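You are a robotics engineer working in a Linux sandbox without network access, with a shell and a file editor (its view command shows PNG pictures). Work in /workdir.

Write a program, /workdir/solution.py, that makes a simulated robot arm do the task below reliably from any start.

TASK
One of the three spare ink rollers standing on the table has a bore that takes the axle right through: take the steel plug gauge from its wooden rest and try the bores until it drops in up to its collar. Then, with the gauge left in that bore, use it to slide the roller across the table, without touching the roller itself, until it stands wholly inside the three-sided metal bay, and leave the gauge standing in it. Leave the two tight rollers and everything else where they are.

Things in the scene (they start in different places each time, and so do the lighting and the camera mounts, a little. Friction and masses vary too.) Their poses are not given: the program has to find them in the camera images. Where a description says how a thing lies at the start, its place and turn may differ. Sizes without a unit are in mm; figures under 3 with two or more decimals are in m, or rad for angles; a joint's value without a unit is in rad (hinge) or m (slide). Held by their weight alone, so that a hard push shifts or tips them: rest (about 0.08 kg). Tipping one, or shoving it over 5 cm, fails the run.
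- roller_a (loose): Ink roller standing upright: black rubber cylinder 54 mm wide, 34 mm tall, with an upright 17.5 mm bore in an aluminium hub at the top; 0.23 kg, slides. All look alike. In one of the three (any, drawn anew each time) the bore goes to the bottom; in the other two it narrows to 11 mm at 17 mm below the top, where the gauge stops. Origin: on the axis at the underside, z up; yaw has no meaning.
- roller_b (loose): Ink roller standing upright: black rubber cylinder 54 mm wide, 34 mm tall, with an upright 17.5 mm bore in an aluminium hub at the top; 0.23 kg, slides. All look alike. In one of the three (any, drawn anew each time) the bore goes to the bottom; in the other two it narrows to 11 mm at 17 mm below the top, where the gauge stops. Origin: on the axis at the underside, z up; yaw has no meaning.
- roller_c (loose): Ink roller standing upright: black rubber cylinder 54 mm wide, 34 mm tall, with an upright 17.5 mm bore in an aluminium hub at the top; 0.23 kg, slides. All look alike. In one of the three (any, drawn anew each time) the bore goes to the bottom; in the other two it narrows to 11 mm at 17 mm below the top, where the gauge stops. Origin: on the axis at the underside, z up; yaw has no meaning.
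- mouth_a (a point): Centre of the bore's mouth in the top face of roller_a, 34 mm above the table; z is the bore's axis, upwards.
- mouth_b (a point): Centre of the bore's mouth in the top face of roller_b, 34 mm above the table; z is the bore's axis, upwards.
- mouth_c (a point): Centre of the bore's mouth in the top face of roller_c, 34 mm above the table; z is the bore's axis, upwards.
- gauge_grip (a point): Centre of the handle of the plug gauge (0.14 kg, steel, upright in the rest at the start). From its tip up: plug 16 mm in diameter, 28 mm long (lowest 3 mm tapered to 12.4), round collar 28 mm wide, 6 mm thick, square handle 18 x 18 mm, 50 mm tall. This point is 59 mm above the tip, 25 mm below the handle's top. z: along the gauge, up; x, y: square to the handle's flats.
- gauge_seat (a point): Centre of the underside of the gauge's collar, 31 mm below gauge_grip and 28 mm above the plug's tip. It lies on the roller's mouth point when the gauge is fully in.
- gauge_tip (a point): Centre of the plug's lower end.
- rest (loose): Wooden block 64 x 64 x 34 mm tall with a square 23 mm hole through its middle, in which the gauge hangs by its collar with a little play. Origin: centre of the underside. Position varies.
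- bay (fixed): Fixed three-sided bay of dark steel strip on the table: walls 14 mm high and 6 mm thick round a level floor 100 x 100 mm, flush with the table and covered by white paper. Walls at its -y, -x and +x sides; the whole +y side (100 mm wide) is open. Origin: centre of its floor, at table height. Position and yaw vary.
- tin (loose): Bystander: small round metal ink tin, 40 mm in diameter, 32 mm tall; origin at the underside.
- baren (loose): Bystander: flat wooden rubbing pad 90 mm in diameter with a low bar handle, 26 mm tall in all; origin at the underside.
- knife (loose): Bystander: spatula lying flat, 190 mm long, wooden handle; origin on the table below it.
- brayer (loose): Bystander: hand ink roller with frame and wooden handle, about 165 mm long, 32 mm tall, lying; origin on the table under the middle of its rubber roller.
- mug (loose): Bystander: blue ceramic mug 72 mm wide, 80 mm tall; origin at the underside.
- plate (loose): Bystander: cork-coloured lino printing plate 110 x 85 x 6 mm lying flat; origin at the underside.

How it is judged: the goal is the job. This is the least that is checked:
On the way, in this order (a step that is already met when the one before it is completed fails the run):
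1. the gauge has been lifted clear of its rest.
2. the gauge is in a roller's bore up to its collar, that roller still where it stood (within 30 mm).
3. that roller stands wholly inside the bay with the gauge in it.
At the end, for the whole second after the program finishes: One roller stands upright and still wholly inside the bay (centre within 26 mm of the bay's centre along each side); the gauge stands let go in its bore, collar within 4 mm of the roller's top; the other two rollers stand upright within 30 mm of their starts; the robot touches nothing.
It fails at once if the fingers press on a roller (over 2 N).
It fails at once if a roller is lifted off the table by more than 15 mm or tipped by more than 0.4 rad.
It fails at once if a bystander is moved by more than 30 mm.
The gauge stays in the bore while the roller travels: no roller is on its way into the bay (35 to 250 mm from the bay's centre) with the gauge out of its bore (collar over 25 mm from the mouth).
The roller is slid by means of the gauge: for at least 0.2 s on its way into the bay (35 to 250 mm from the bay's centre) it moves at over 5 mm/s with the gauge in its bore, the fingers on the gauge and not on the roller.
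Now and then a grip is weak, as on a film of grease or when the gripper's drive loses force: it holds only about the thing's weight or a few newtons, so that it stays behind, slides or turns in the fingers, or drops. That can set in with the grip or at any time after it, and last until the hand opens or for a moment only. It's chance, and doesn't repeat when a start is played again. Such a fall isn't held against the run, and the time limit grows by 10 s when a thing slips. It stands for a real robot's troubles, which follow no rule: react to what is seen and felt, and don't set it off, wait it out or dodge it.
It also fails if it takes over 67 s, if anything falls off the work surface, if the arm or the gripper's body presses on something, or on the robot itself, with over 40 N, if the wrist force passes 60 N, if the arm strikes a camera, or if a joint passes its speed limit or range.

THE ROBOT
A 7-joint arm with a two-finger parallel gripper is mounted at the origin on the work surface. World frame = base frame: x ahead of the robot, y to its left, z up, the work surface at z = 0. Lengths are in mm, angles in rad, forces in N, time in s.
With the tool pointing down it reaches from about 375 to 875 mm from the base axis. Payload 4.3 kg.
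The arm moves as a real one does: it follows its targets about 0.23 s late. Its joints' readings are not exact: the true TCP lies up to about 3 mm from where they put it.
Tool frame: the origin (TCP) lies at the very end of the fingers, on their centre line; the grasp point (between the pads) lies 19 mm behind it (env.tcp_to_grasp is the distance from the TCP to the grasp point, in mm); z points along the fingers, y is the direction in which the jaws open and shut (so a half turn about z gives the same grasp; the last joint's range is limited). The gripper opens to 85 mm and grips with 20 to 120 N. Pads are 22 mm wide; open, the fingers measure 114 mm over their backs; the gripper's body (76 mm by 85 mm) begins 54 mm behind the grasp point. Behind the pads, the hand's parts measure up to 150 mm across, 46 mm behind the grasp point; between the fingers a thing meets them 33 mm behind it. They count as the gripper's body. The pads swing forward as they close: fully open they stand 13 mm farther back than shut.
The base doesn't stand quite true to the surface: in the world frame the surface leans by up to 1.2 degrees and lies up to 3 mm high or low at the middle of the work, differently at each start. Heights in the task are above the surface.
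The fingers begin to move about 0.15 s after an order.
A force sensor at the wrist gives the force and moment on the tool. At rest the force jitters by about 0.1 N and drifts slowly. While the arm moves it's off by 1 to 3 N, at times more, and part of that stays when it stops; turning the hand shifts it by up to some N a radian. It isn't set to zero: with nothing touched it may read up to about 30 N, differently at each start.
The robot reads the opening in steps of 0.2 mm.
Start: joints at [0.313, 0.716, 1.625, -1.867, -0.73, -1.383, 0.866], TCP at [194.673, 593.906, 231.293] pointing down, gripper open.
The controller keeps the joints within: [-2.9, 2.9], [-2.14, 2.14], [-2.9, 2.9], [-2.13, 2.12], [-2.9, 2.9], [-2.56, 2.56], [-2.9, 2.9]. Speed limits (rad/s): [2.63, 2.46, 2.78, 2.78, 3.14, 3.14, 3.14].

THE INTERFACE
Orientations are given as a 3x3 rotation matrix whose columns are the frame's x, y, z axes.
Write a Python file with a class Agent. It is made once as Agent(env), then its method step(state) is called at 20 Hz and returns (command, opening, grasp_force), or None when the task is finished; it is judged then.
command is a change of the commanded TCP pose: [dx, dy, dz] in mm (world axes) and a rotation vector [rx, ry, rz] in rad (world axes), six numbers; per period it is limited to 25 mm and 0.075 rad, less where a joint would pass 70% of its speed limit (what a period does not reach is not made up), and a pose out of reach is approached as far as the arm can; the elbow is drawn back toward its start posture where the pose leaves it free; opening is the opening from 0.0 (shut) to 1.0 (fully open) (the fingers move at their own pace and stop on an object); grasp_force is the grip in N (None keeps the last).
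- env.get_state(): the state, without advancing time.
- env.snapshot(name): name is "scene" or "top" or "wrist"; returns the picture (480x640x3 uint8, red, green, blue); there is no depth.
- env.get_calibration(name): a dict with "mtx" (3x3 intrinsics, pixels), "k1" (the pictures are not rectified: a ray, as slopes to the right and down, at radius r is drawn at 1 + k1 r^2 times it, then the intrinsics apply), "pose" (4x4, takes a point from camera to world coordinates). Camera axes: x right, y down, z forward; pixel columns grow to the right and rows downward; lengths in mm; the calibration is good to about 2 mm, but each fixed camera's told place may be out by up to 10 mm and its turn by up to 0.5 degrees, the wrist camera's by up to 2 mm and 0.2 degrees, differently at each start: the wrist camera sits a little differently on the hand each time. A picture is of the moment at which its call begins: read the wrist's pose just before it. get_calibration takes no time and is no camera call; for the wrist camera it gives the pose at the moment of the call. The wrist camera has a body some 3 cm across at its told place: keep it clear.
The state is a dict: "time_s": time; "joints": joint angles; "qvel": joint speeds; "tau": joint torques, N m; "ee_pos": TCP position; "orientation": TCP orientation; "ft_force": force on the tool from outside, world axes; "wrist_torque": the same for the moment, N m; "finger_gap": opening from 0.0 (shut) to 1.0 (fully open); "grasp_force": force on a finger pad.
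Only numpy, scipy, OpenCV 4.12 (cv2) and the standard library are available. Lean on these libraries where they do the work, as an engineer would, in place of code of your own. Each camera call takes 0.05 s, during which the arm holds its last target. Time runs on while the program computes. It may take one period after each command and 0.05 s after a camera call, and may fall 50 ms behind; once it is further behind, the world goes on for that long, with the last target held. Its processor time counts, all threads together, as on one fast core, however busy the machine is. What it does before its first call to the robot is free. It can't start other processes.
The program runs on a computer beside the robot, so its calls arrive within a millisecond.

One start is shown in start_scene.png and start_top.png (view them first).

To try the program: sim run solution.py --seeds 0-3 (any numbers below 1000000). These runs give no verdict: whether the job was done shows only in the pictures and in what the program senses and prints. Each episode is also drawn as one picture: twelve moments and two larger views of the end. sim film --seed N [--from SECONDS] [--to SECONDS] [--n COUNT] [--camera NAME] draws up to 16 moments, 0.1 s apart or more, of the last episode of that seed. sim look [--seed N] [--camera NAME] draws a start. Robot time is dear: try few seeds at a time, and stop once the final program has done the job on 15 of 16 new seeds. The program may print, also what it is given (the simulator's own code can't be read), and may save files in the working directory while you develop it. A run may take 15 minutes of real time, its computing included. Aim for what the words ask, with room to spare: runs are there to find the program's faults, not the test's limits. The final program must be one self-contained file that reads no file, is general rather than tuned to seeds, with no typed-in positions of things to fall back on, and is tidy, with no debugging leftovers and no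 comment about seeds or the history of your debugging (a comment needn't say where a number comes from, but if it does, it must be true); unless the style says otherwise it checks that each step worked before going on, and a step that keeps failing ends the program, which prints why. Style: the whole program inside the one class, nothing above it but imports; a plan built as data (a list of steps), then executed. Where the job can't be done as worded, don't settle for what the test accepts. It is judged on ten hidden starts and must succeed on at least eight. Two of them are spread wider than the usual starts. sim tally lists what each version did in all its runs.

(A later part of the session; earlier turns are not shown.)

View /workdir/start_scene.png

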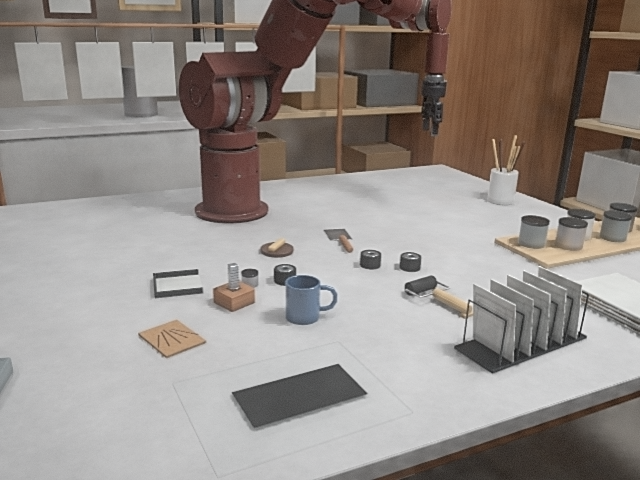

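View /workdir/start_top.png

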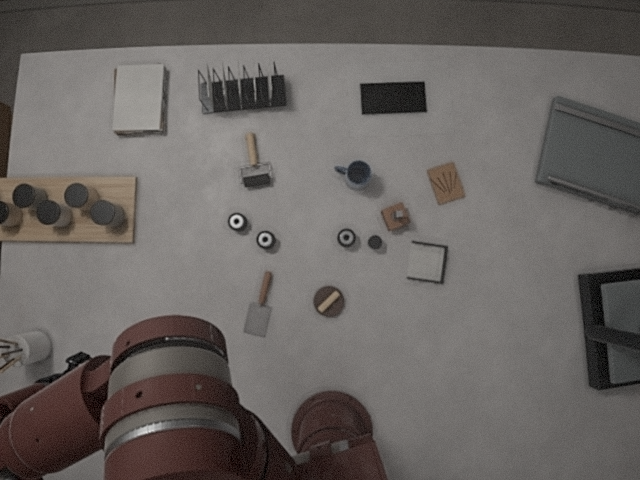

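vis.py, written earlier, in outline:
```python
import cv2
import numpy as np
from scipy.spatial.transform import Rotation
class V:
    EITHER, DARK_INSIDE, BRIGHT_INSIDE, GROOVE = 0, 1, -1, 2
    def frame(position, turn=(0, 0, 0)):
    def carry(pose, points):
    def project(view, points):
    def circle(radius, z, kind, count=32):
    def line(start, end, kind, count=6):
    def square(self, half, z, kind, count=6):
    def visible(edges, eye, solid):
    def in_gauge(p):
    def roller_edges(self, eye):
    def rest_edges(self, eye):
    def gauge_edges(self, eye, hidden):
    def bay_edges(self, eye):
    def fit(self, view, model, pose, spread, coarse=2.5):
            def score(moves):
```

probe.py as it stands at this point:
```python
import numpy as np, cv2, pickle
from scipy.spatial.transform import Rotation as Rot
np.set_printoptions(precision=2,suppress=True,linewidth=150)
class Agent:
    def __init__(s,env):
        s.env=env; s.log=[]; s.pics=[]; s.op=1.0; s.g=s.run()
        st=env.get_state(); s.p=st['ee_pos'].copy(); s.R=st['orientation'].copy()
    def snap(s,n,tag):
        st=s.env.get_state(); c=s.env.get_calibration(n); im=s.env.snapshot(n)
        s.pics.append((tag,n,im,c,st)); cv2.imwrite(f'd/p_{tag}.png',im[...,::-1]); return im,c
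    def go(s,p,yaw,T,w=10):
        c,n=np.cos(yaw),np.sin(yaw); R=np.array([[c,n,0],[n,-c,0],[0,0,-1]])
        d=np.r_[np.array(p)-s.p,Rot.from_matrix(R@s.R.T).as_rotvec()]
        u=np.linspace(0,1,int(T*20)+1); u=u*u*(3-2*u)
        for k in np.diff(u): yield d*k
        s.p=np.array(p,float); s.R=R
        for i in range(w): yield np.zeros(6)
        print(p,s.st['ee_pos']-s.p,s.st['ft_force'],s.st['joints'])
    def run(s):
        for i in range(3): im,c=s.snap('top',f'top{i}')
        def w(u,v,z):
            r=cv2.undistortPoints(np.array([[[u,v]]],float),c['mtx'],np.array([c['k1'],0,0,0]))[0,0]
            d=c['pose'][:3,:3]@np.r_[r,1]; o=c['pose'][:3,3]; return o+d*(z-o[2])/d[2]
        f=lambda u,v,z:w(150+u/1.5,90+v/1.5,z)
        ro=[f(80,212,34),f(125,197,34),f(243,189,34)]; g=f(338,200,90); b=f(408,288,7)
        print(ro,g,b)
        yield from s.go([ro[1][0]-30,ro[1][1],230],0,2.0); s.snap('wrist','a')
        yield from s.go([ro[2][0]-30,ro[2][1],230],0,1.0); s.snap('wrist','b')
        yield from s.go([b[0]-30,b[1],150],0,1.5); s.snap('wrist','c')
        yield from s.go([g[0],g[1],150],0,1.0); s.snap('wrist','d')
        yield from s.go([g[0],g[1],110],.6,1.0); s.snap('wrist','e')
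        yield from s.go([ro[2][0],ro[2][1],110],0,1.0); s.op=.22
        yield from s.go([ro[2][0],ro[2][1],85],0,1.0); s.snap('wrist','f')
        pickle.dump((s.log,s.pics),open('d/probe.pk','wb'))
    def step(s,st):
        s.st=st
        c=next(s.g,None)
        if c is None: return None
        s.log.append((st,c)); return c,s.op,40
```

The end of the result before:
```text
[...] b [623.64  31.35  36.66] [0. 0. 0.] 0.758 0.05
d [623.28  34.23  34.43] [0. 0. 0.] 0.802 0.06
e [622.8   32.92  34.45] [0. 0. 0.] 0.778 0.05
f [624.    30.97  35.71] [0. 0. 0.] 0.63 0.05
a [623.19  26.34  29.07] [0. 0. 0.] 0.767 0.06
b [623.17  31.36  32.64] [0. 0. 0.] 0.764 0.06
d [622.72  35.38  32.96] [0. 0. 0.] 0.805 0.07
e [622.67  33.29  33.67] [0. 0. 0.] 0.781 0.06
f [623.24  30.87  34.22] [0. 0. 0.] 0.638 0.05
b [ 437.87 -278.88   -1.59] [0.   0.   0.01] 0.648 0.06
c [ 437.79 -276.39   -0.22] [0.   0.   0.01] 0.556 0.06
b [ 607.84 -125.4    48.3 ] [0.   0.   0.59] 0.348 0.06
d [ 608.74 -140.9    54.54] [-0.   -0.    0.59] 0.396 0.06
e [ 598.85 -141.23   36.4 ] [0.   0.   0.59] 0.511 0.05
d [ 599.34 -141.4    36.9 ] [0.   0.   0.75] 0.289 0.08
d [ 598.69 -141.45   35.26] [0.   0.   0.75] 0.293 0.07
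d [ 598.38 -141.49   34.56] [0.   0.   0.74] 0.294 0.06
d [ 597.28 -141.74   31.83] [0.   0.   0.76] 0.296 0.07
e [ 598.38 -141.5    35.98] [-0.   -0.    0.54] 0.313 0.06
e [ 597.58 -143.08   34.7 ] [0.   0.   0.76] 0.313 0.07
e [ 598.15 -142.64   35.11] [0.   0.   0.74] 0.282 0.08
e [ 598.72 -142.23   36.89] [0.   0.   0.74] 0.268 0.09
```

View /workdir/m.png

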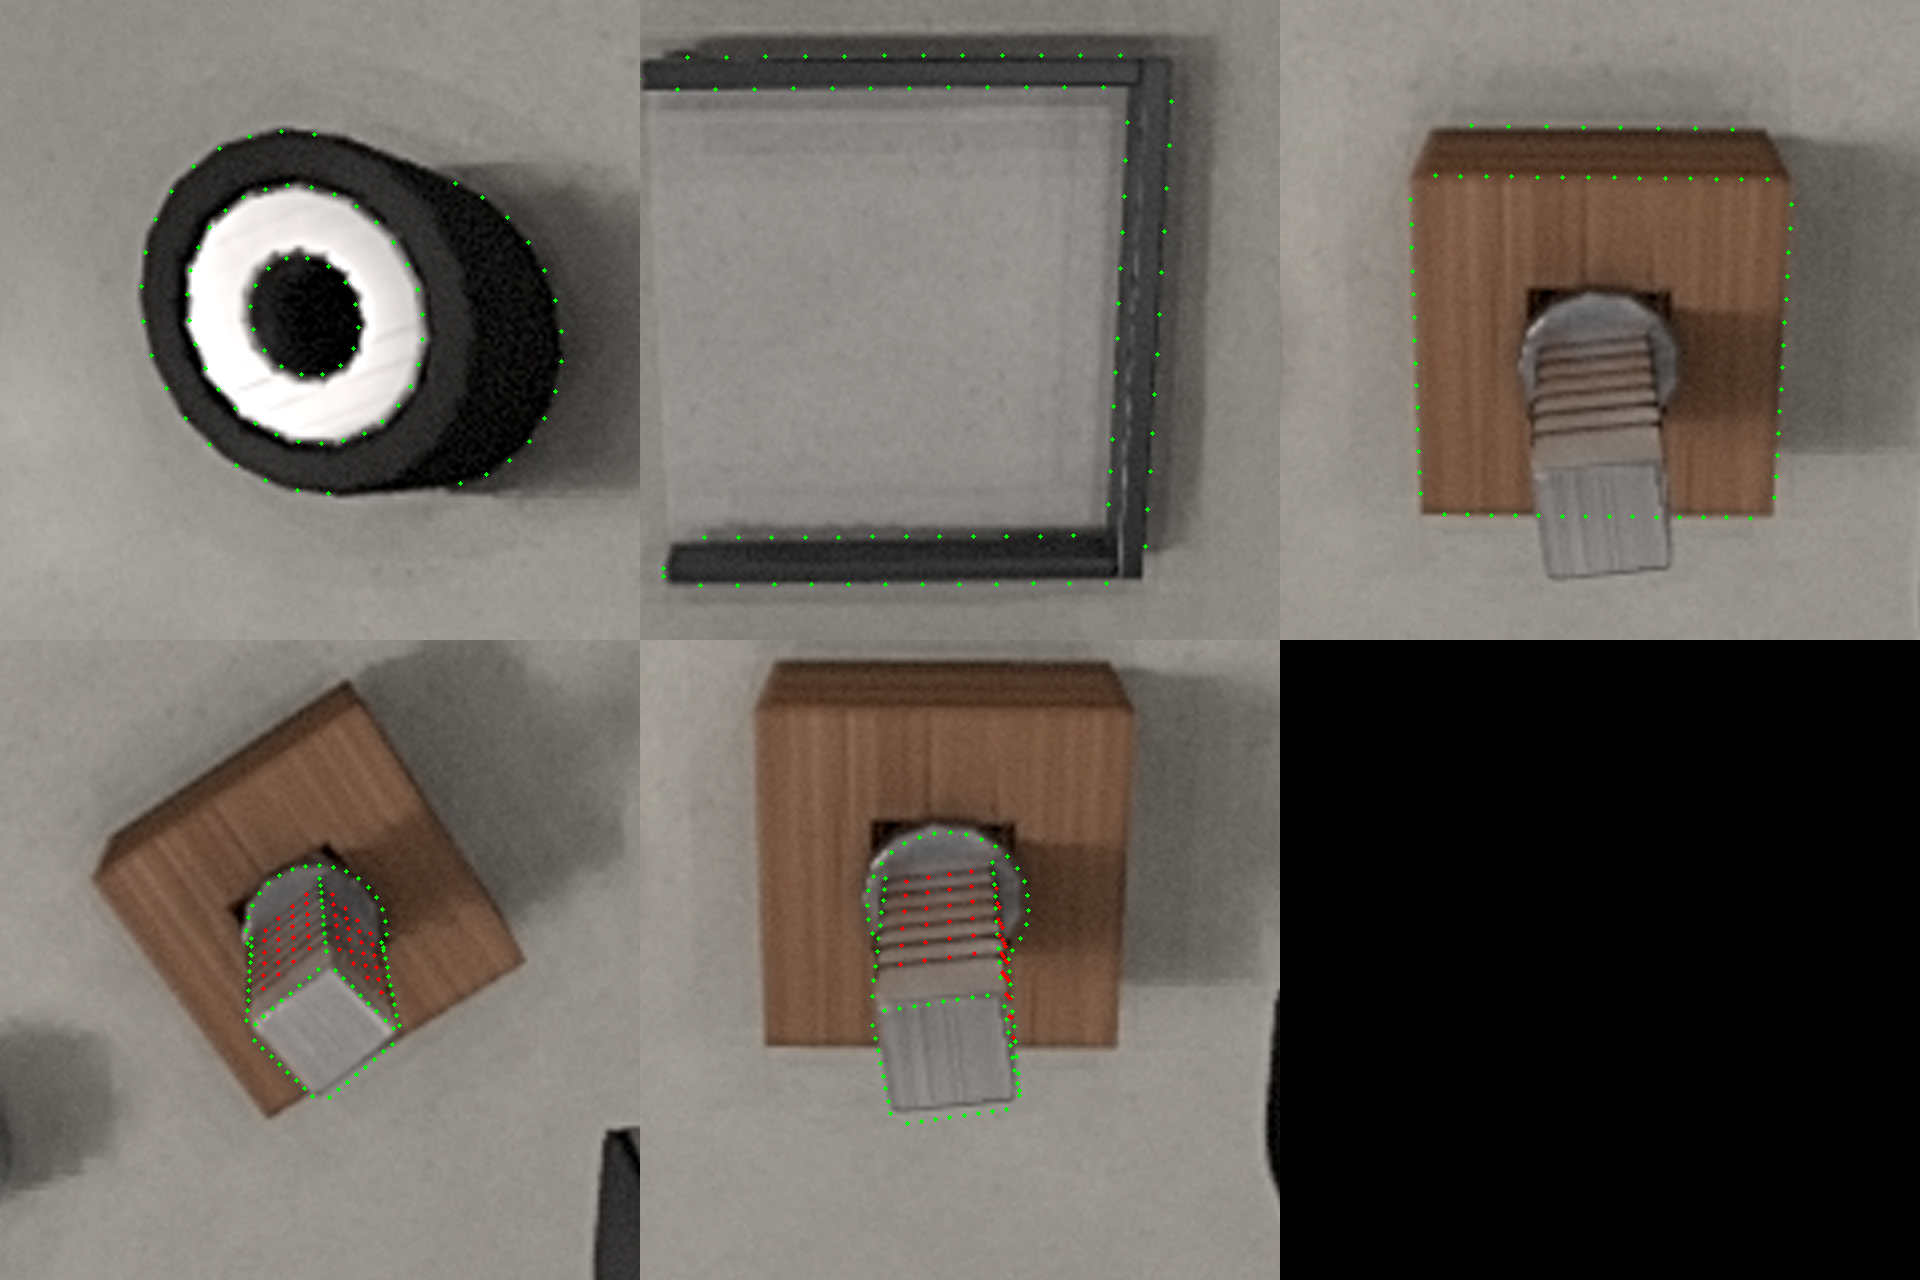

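```bash
cd /workdir; python3 - <<'E'
s=open('probe.py').read()
a=s.index("    def run(s)"); b=s.index("    def step")
s=s[:a]+'''    def fix(s,n=2):
        for k in range(n):
            d=np.r_[s.p-s.st['ee_pos'],Rot.from_matrix(s.R@s.st['orientation'].T).as_rotvec()]
            yield d
            for i in range(10): yield np.zeros(6)
    def run(s):
        g=[598.3,-141.6]
        yield from s.go([g[0]-60,g[1],105],.3,4.0); yield from s.fix(1); s.snap('wrist','a')
        s.op=.55
        yield from s.go([g[0]-20,g[1]-10,105],.75,1.0); s.snap('wrist','b')
        yield from s.go([g[0],g[1],100],.75,.6);  yield from s.fix(1); s.snap('wrist','c')
        yield from s.go([g[0],g[1],45],.75,1.0); yield from s.fix(1); s.snap('wrist','d')
        s.op=0
        yield from s.go([g[0],g[1],45],.75,.5); s.snap('wrist','e'); print(s.st)
        yield from s.go([g[0],g[1],90],.75,1.0); s.snap('wrist','f')
        yield from s.go([623-45,31,90],0,1.5); yield from s.fix(1); s.snap('wrist','g')
        yield from s.go([623,31,82],0,.8); yield from s.fix(1); s.snap('wrist','h')
        f0=s.st['ft_force'][2]
        for i in range(80):
            yield np.array([0,0,-.5,0,0,0])
            print(s.st['ee_pos'],s.st['ft_force'])
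            if s.st['ft_force'][2]-f0>5: break
        for i in range(10):
            yield np.zeros(6)
            print('-',s.st['ee_pos'],s.st['ft_force'])
        s.snap('wrist','i')
        pickle.dump((s.log,s.pics),open('d/probe2.pk','wb'))
'''+s[b:].replace(',40',',80')
open('probe2.py','w').write(s)
E
sim run probe2.py --seeds 0; python3 -c "
import cv2,numpy as np
c=[cv2.resize(cv2.imread(f'd/p_{t}.png')[y:y+200,200:400],None,fx=3,fy=3,interpolation=cv2.INTER_CUBIC) for t,y in zip('abcdefghi',(110,180)+(190,)*7)]
cv2.imwrite('m.png',np.vstack([np.hstack(c[i:i+3]) for i in (0,3,6)]))"
```

View /workdir/m.png

```text
seed 0: ran (20.25 s)
  peaks (forces smoothed over 0.04 s; joint_speed as a share of its limit): {'wrist_N': 11.56, 'joint_speed': 0.66}
  printed:
    [538.3, -141.6, 105] [-5.52 10.24 -1.08] [  5.94   9.77 -17.37] [-0.38  0.55  0.31 -1.9  -0.24 -0.73 -0.24]
    [578.3, -151.6, 105] [ 3.17 -1.78  3.21] [  5.54   9.83 -17.  ] [-0.71  0.59  0.75 -1.9  -0.53 -0.85 -0.43]
    [598.3, -141.6, 100] [ 2.57 -2.24  3.1 ] [  5.49  10.31 -16.92] [-0.77  0.64  0.88 -1.9  -0.64 -0.9  -0.32]
    [598.3, -141.6, 45] [-2.75  1.46 -1.6 ] [  5.62   9.76 -16.69] [-0.81  0.76  0.93 -1.96 -0.82 -0.86 -0.18]
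    [598.3, -141.6, 45] [ 0.56 -0.27  0.13] [  6.76   9.55 -10.79] [-0.84  0.77  0.97 -1.96 -0.84 -0.88 -0.16]
    {'time_s': 11.45, 'joints': array([-0.84,  0.77,  0.97, -1.96, -0.84, -0.88, -0.16]), 'qvel': array([-0.01,  0.01,  0.01, -0.  , -0.01, -0.01,  0.01]), 'tau': array([-24.75, -68.53,  24.49,  -4.3 ,  -7.21,  -5.77,   0.67]), 'ee_pos': array([ 598.86, -141.87,   45.13]), 'orientation': array([[ 0.73,  0.68,  0.  ],
           [ 0.68, -0.73,  0.  ],
           [ 0.  , -0.  , -1.  ]]), 'ft_force': array([  6.76,   9.55, -10.79]), 'wrist_torque': array([ 0.12, -0.47, -0.09]), 'grasp_force': 78.59232544898987, 'finger_gap': 0.19953161592505853}
    [598.3, -141.6, 90] [ 0.41 -0.09  0.07] [  5.89   9.74 -18.46] [-0.89  0.7   1.06 -1.95 -0.76 -0.95 -0.2 ]
    [578, 31, 90] [ 0.26 -1.54 -0.19] [  5.94   9.1  -18.1 ] [-0.51  0.61  0.89 -2.02 -0.65 -0.82  0.76]
    [623, 31, 82] [1.72 0.77 1.45] [  6.08   8.9  -18.56] [-0.53  0.7   0.95 -1.9  -0.72 -0.92  0.78]
    [621.53  31.6   80.82] [  5.97   9.13 -18.83]
    [621.44  31.62  80.75] [  5.95   9.26 -18.81]
    [621.34  31.61  80.6 ] [  5.63   9.2  -18.59]
    [621.28  31.53  80.36] [  5.77   9.29 -18.56]
    [621.26  31.45  80.04] [  5.96   9.37 -18.15]
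    [621.25  31.4   79.64] [  6.02   9.71 -18.53]
    [621.23  31.42  79.17] [  6.03   9.8  -18.63]
    [621.19  31.49  78.67] [  5.93  10.02 -18.02]
    [621.14  31.57  78.15] [  5.77   9.75 -18.37]
    [621.11  31.62  77.63] [  6.04   9.45 -18.02]
    [621.09  31.63  77.12] [  5.87   9.39 -18.17]
    [621.08  31.61  76.62] [  5.87   9.49 -18.36]
    [621.09  31.57  76.14] [  5.87   9.08 -18.59]
    [621.1   31.54  75.66] [  5.56   9.1  -18.53]
    [621.11  31.52  75.19] [  6.43   9.29 -18.13]
    [621.14  31.51  74.74] [  6.06   9.26 -14.48]
    [621.23  31.52  74.33] [ 5.4   9.35 -9.82]
    - [621.35  31.54  73.97] [ 4.23  9.15 -5.25]
    - [621.45  31.53  73.63] [ 5.32  7.12 -6.73]
    - [621.55  31.47  73.28] [  7.25   8.77 -17.13]
    - [621.54  31.46  72.89] [  7.58   8.28 -14.93]
    - [621.48  31.44  72.58] [  8.65   8.02 -12.82]
    - [621.48  31.4   72.41] [  9.14   7.79 -11.72]
    - [621.51  31.39  72.37] [  8.85   7.66 -11.53]
    - [621.53  31.41  72.38] [  8.63   7.65 -11.91]
    - [621.54  31.42  72.39] [  8.56   7.55 -12.01]
    - [621.54  31.42  72.39] [  8.67   7.52 -12.  ]
seed 0 drawn, picture: /workdir/pics/film_3_0.png
1 run
```

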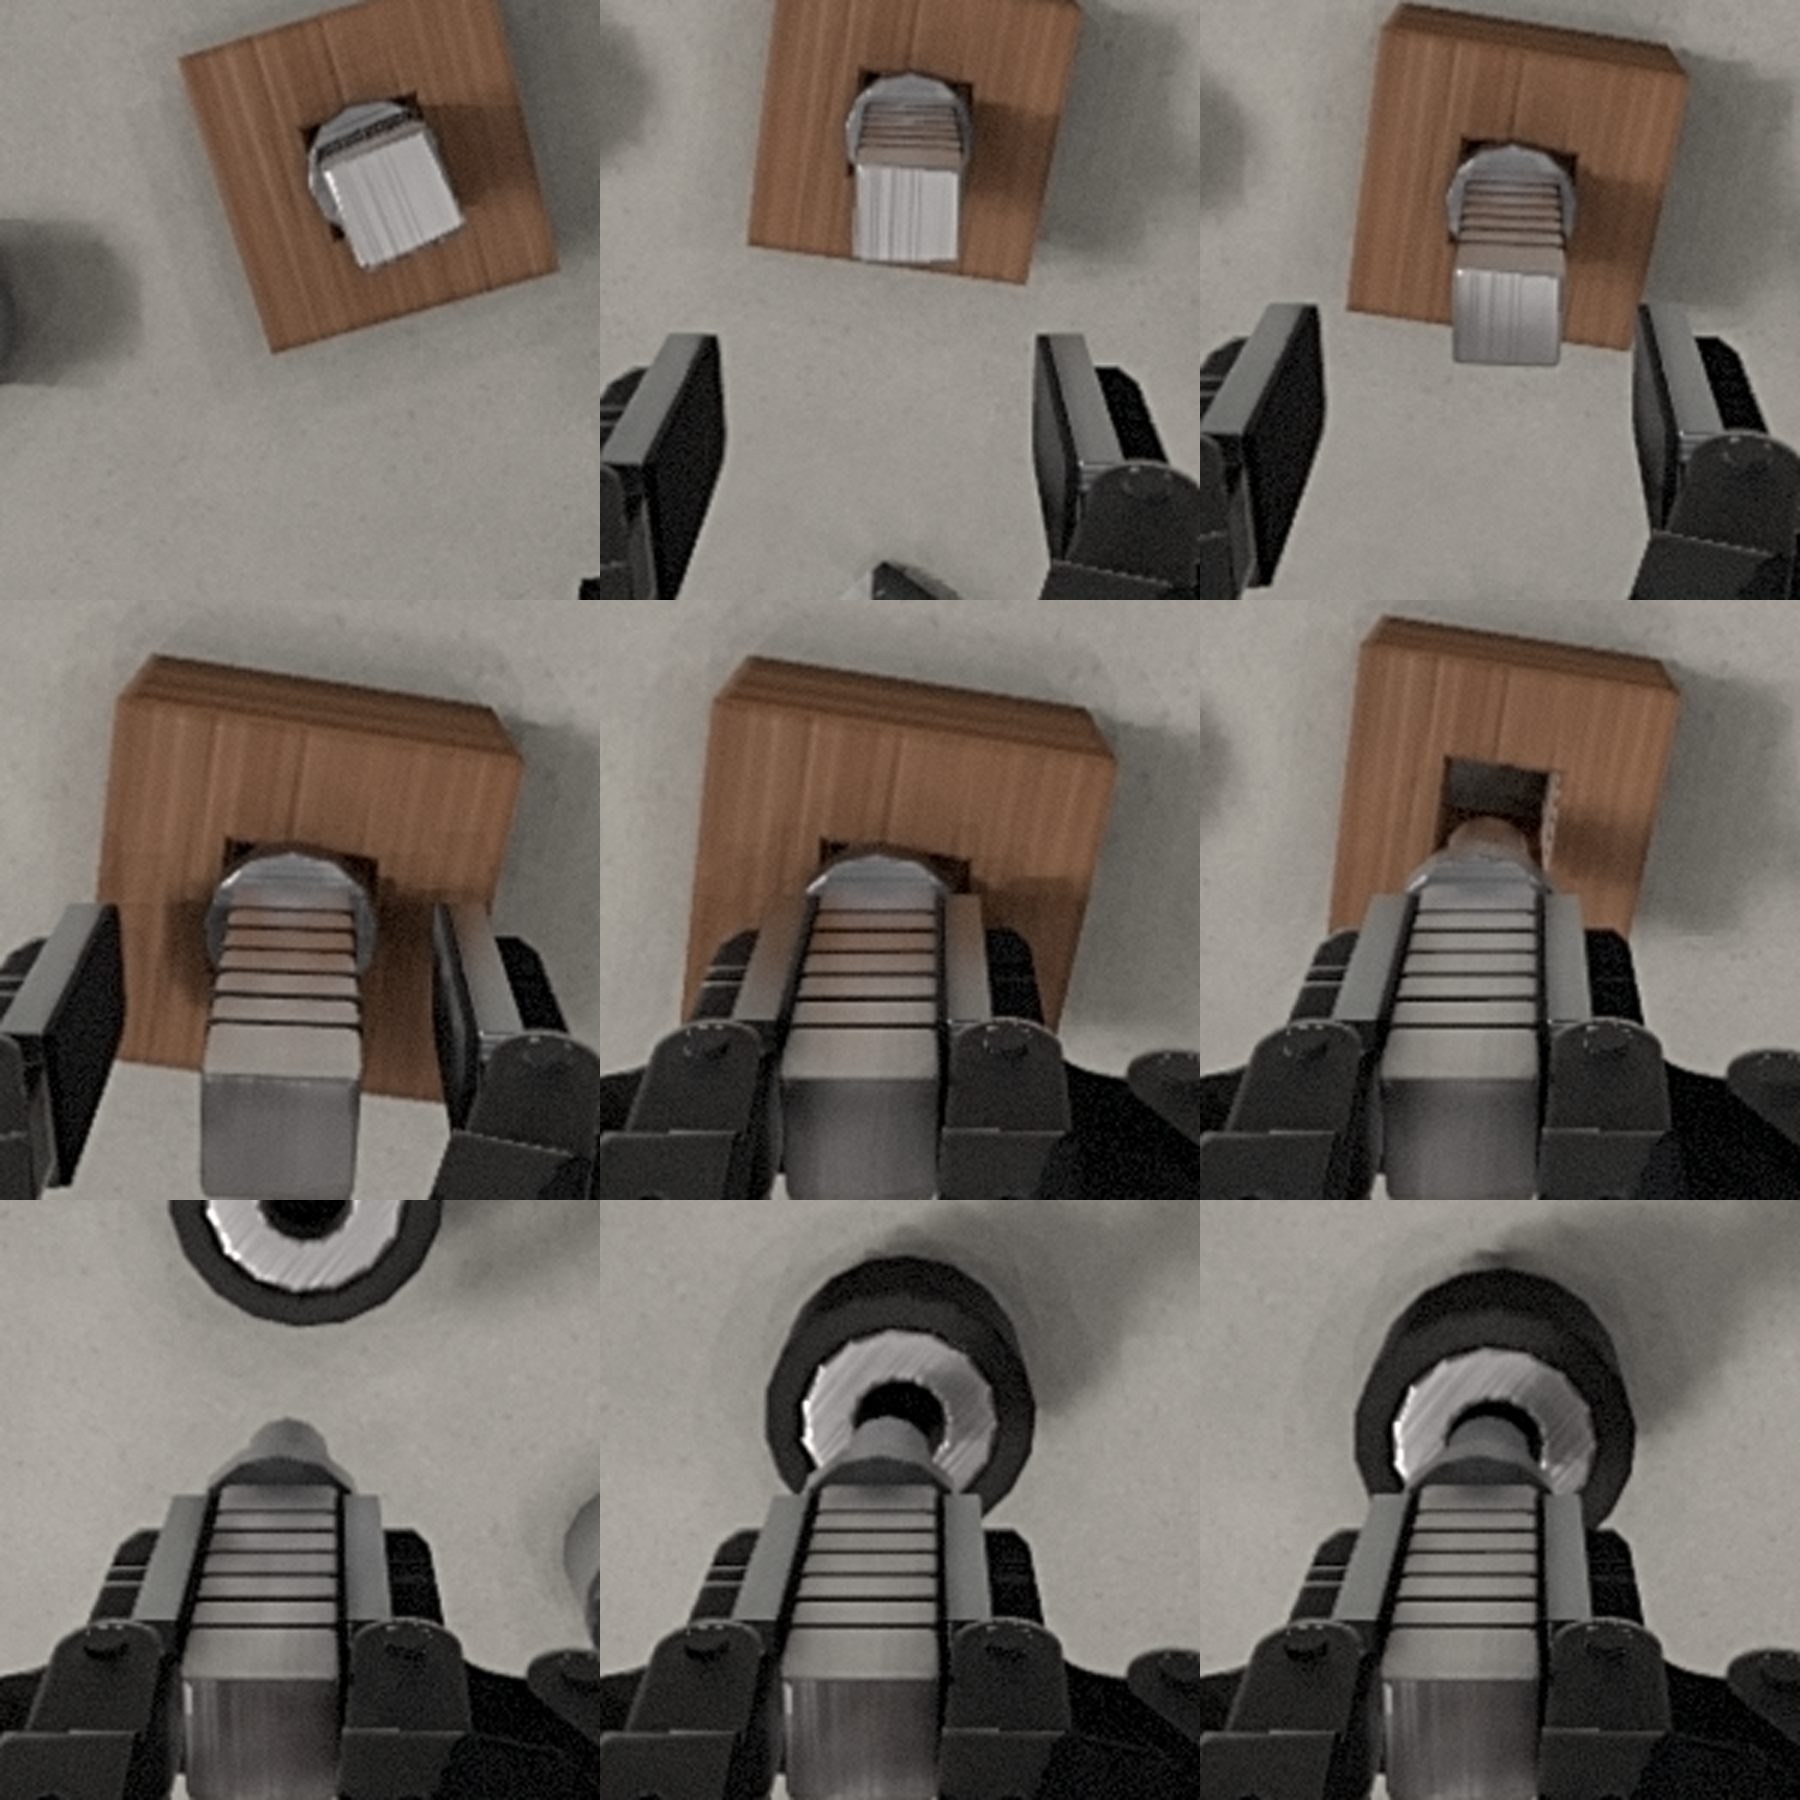

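```bash
cd /workdir; python3 - <<'E'
s=open('vis.py').read()
a=s.index("    def fit("); b=s.index("def draw")
s=s[:a]+'''    def contrast(self, image, pixels, across, kind):
        inner, middle, outer = (cv2.remap(image, pixels + k * across, None, cv2.INTER_LINEAR, borderMode=cv2.BORDER_REPLICATE) for k in (-1, 0, 1))
        step, grey = outer - inner, np.float32([1 / 3] * 3)
        return np.maximum(0, np.select(
            [kind == self.EITHER, kind == self.GROOVE, kind == self.WOOD_INSIDE],
            [np.sqrt(step ** 2 @ grey), (inner + outer - 2 * middle - np.abs(step)/2) @ grey, 2 * (step[..., 2] - step[..., 0])], kind * (step @ grey)))
    WOOD_INSIDE=3
    def rest_edges(self, eye):
        corners = np.array([(32, 32), (-32, 32), (-32, -32), (32, -32)])
        return self.outline(corners, -34, 0, eye, self.WOOD_INSIDE)
    def bay_edges(self, eye):
        corners = np.array([(-56, 50), (-56, -56), (56, -56), (56, 50), (50, 50), (50, -50), (-50, -50), (-50, 50)])
        return self.outline(corners, 0, 14, eye, self.DARK_INSIDE)
    def outline(self, corners, foot, top, eye, kind):
        edges = []
        for a, b in zip(np.roll(corners, 1, 0), corners):
            z = foot if (b - a) @ (a[1] - eye[1], eye[0] - a[0]) > 0 else top
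            edges.append(self.line((*a, z), (*b, z), kind, 2 + int(np.linalg.norm(b - a) / 6)))
        return np.vstack(edges)
    def fit(self, view, model, pose, spread, blur=2.5):
        spread = np.array(spread, float)
        free = spread > 0
        def place(points, moves):
            turns = Rotation.from_rotvec(moves[:, 3:]).as_matrix()
            return self.project(view, self.carry(pose, points @ turns.transpose(0, 2, 1) + moves[:, None, :3]))
        def edges_at(move):
            edges = model(self.carry(np.linalg.inv(pose @ self.frame(move[:3], move[3:])), view["pose"][:3, 3]))
            along = (place(edges[:, :3] + edges[:, 3:6], move[None]) - place(edges[:, :3], move[None]))[0]
            return edges[:, :3], along[:, ::-1] * np.float32([-1, 1]) / np.linalg.norm(along, axis=1, keepdims=True), edges[:, 6]
        move, cov = np.zeros(6), np.diag(spread ** 2)
        points, across, kind = edges_at(move)
        image = cv2.GaussianBlur(view["image"], (0, 0), blur)
        for count in (600, 200, 150, 100, 100):
            moves = self.rng.multivariate_normal(move, cov, count)
            contrast = self.contrast(image, place(points, moves), across * (blur + 0.5), kind)
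            score = (contrast / (contrast + 25)).mean(1) - 0.003 * ((moves[:, free] / spread[free]) ** 2).sum(1)
            best = moves[np.argsort(-score)[:count // 12]]
            cov = 0.8 * (best - move).T @ (best - move) / len(best)
            move = best.mean(0) * free
        image = cv2.GaussianBlur(view["image"], (0, 0), 0.7)
        points, across, kind = edges_at(move)
        nudges = np.diag(spread / 10)[free]
        for reach in (3, 2, 1.5, 1.5, 1.5):
            pixels = place(points, np.vstack([move, move + nudges]))
            shifts = np.linspace(-reach, reach, 25, dtype=np.float32)
            contrast = self.contrast(image, pixels[0] + shifts[:, None, None] * across, across * 1.1, kind)
            miss, peak = shifts[contrast.argmax(0)], contrast.max(0)
            weight = peak / (peak + 15) * (1 - (miss / reach) ** 2) ** 2
            slopes = ((pixels[1:] - pixels[0]) * across).sum(-1) * 10
            update = np.linalg.solve(slopes * weight @ slopes.T + np.eye(free.sum()), slopes * weight @ miss - move[free] / spread[free])
            move[free] += update * spread[free]
        self.last=(points,miss,weight,kind)
        return pose @ self.frame(move[:3], move[3:]), weight.mean()
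'''+s[b:]
open('vis.py','w').write(s)
E
cat > t2.py <<'E'
from vis import *
import pickle,time
np.set_printoptions(precision=2,suppress=True,linewidth=170)
W={};S={}
for fn,pre in (('probe','1'),('probe2','')):
  log,pics=pickle.load(open(f'd/{fn}.pk','rb'))
  for t,n,im,c,s in pics:
    W[pre+t]=dict(c,image=im.astype(np.float32)); T=np.eye(4);T[:3,:3]=s['orientation'];T[:3,3]=s['ee_pos'];S[pre+t]=T
v=V();o=[]
def f(t,m,p,s,show=0,**k):
    t0=time.time();p,q=v.fit(W[t],m,p,s,**k);print(t,p[:3,3],Rotation.from_matrix(p[:3,:3]).as_rotvec(),round(q,3),round(time.time()-t0,2))
    if show:o.append(draw(v,W[t],m,p,4))
    return p
for t in ['1a','1b','1d','1e','1f','g','h','i']:
    f(t,v.roller_edges,v.frame([630,32,34]),[8,8,4,0,0,0],t=='g',blur=3)
    P,m,w,k=v.last; r=np.hypot(P[:,0],P[:,1]).round(1); print('    ',[(x,round(np.average(m[r==x],weights=w[r==x]+1e-6),2)) for x in np.unique(r).tolist()])
for t in ['1b','1c']: f(t,v.bay_edges,v.frame([444,-278,0]),[8,8,4,0,0,.06],0,blur=3)
for t in ['1b','1d','1e','a','b','c']: r=f(t,v.rest_edges,v.frame([604,-138,34],[0,0,.6]),[8,8,4,0,0,.15],t=='c',blur=3)
m=lambda e:v.gauge_edges(e,lambda p:p[...,2]<1.6)
G=v.GROOVES; v.GROOVES=()
for t in ['1d','1e','a','b','c','d']: g=f(t,m,r@v.frame([0,0,0],[0,0,.15]),[2,2,1,0,0,.15],t in 'cd',blur=1.5)
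z=np.arange(0,60,.1)
for t in 'd':
    uv=v.project(W[t],v.carry(g,np.stack([np.column_stack([9+0*z,y+0*z,z]) for y in range(-6,7)])))
    p=cv2.remap(W[t]['image'],uv,None,cv2.INTER_CUBIC).mean((0,2))
    from scipy.signal import find_peaks
    print(z[find_peaks(-p,prominence=15)[0]])
v.GROOVES=tuple(z[find_peaks(-p,prominence=15)[0]])[:6]
for t in ['1d','1e','a','b','c','d']: g=f(t,m,r@v.frame([0,0,0],[0,0,.15]),[2,2,1,0,0,.15],0,blur=1.5)
grip=np.linalg.inv(S['d'])@g; print(grip)
m=lambda e:v.gauge_edges(e,lambda p:(np.abs(p[...,1])>9.5)&(p[...,2]>10)&(p[...,0]<12))
for t in 'efghi':
    p=f(t,m,S[t]@grip,[2,2,2,.005,.03,.005],t in 'gh',blur=1.5); print('   ',(np.linalg.inv(S[t])@p)[:3,3],(np.linalg.inv(S[t])@p@[0,0,-28,1]))
o.append(o[0]*0)
cv2.imwrite('m.png',np.vstack([np.hstack(o[:3]),np.hstack(o[3:6])]))
E
python3 t2.py
```

View /workdir/m.png

```text
1a [623.24  26.95  30.13] [0. 0. 0.] 0.764 0.04
     [(8.8, np.float64(0.29)), (19.0, np.float64(-0.07)), (26.7, np.float64(-0.11))]
1b [623.27  31.28  32.96] [0. 0. 0.] 0.761 0.03
     [(8.8, np.float64(0.18)), (19.0, np.float64(-0.02)), (26.7, np.float64(-0.05))]
1d [622.72  35.3   32.63] [0. 0. 0.] 0.735 0.03
     [(8.8, np.float64(0.54)), (19.0, np.float64(0.03)), (26.7, np.float64(-0.07))]
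1e [622.66  33.49  33.33] [0. 0. 0.] 0.604 0.03
     [(8.8, np.float64(0.86)), (19.0, np.float64(-0.09)), (26.7, np.float64(0.03))]
1f [623.09  30.81  33.9 ] [0. 0. 0.] 0.555 0.04
     [(8.8, np.float64(0.55)), (19.0, np.float64(0.02)), (26.7, np.float64(-0.08))]
g [623.96  30.96  34.14] [0. 0. 0.] 0.648 0.04
     [(8.8, np.float64(0.48)), (19.0, np.float64(-0.15)), (26.7, np.float64(0.05))]
h [623.15  31.1   33.13] [0. 0. 0.] 0.519 0.05
     [(8.8, np.float64(0.51)), (19.0, np.float64(-0.1)), (26.7, np.float64(-0.01))]
i [622.46  31.63  34.21] [0. 0. 0.] 0.472 0.03
     [(8.8, np.float64(0.62)), (19.0, np.float64(-0.03)), (26.7, np.float64(-0.05))]
1b [ 440.27 -274.52    2.53] [0.   0.   0.02] 0.487 0.05
1c [ 437.68 -276.62   -1.67] [0.   0.   0.01] 0.52 0.05
1b [ 597.74 -143.06   32.39] [0.   0.   0.59] 0.487 0.03
1d [ 597.05 -140.28   31.69] [0.   0.   0.59] 0.571 0.03
1e [ 597.75 -141.82   34.43] [0.   0.   0.59] 0.526 0.03
a [ 598.56 -140.59   34.29] [0.   0.   0.59] 0.641 0.03
b [ 597.46 -141.57   34.41] [0.   0.   0.58] 0.515 0.03
c [ 597.74 -141.7    34.38] [0.   0.   0.59] 0.536 0.03
1d [ 598.41 -141.18   34.32] [0.   0.   0.75] 0.356 0.03
1e [ 597.89 -141.71   34.37] [0.  0.  0.7] 0.401 0.04
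a [ 599.02 -140.82   33.73] [0.   0.   0.77] 0.337 0.03
b [ 597.66 -141.79   34.67] [0.   0.   0.73] 0.442 0.03
c [ 598.02 -142.07   33.91] [0.   0.   0.77] 0.423 0.03
d [ 598.33 -143.06   33.64] [0.   0.   0.73] 0.387 0.03
[ 3.7 15.2 21.2 27.5 33.6 39.8 46. ]
1d [ 598.48 -141.12   34.24] [0.   0.   0.75] 0.262 0.06
1e [ 598.27 -142.29   34.37] [0.   0.   0.73] 0.357 0.05
a [ 598.4  -141.11   34.17] [0.  0.  0.8] 0.26 0.04
b [ 597.45 -141.94   34.68] [0.   0.   0.72] 0.361 0.04
c [ 597.93 -141.95   33.88] [0.   0.   0.74] 0.43 0.04
d [ 598.41 -143.05   33.74] [0.   0.   0.71] 0.448 0.04
[[ 1.    0.04  0.   -0.77]
 [ 0.04 -1.   -0.    1.41]
 [ 0.    0.   -1.   10.76]
 [ 0.    0.    0.    1.  ]]
e [ 596.98 -141.97   32.3 ] [ 0.01 -0.02  0.71] 0.439 0.05
    [-1.47 -1.2  12.83] [-0.89 -1.19 40.82  1.  ]
f [ 596.6  -141.75   77.02] [ 0.01 -0.02  0.71] 0.521 0.04
    [-1.62 -1.38 13.05] [-1.04 -1.43 41.05  1.  ]
g [576.1   34.08  77.01] [ 0.   -0.02 -0.04] 0.48 0.05
    [-1.73 -1.33 12.81] [-1.3  -1.32 40.8   1.  ]
h [619.83  32.96  67.72] [ 0.   -0.02 -0.04] 0.515 0.04
    [-1.64 -1.39 13.04] [-1.05 -1.42 41.04  1.  ]
i [620.11  32.73  59.75] [-0.   -0.02 -0.04] 0.489 0.05
    [-1.4  -1.32 12.65] [-0.81 -1.31 40.64  1.  ]
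```

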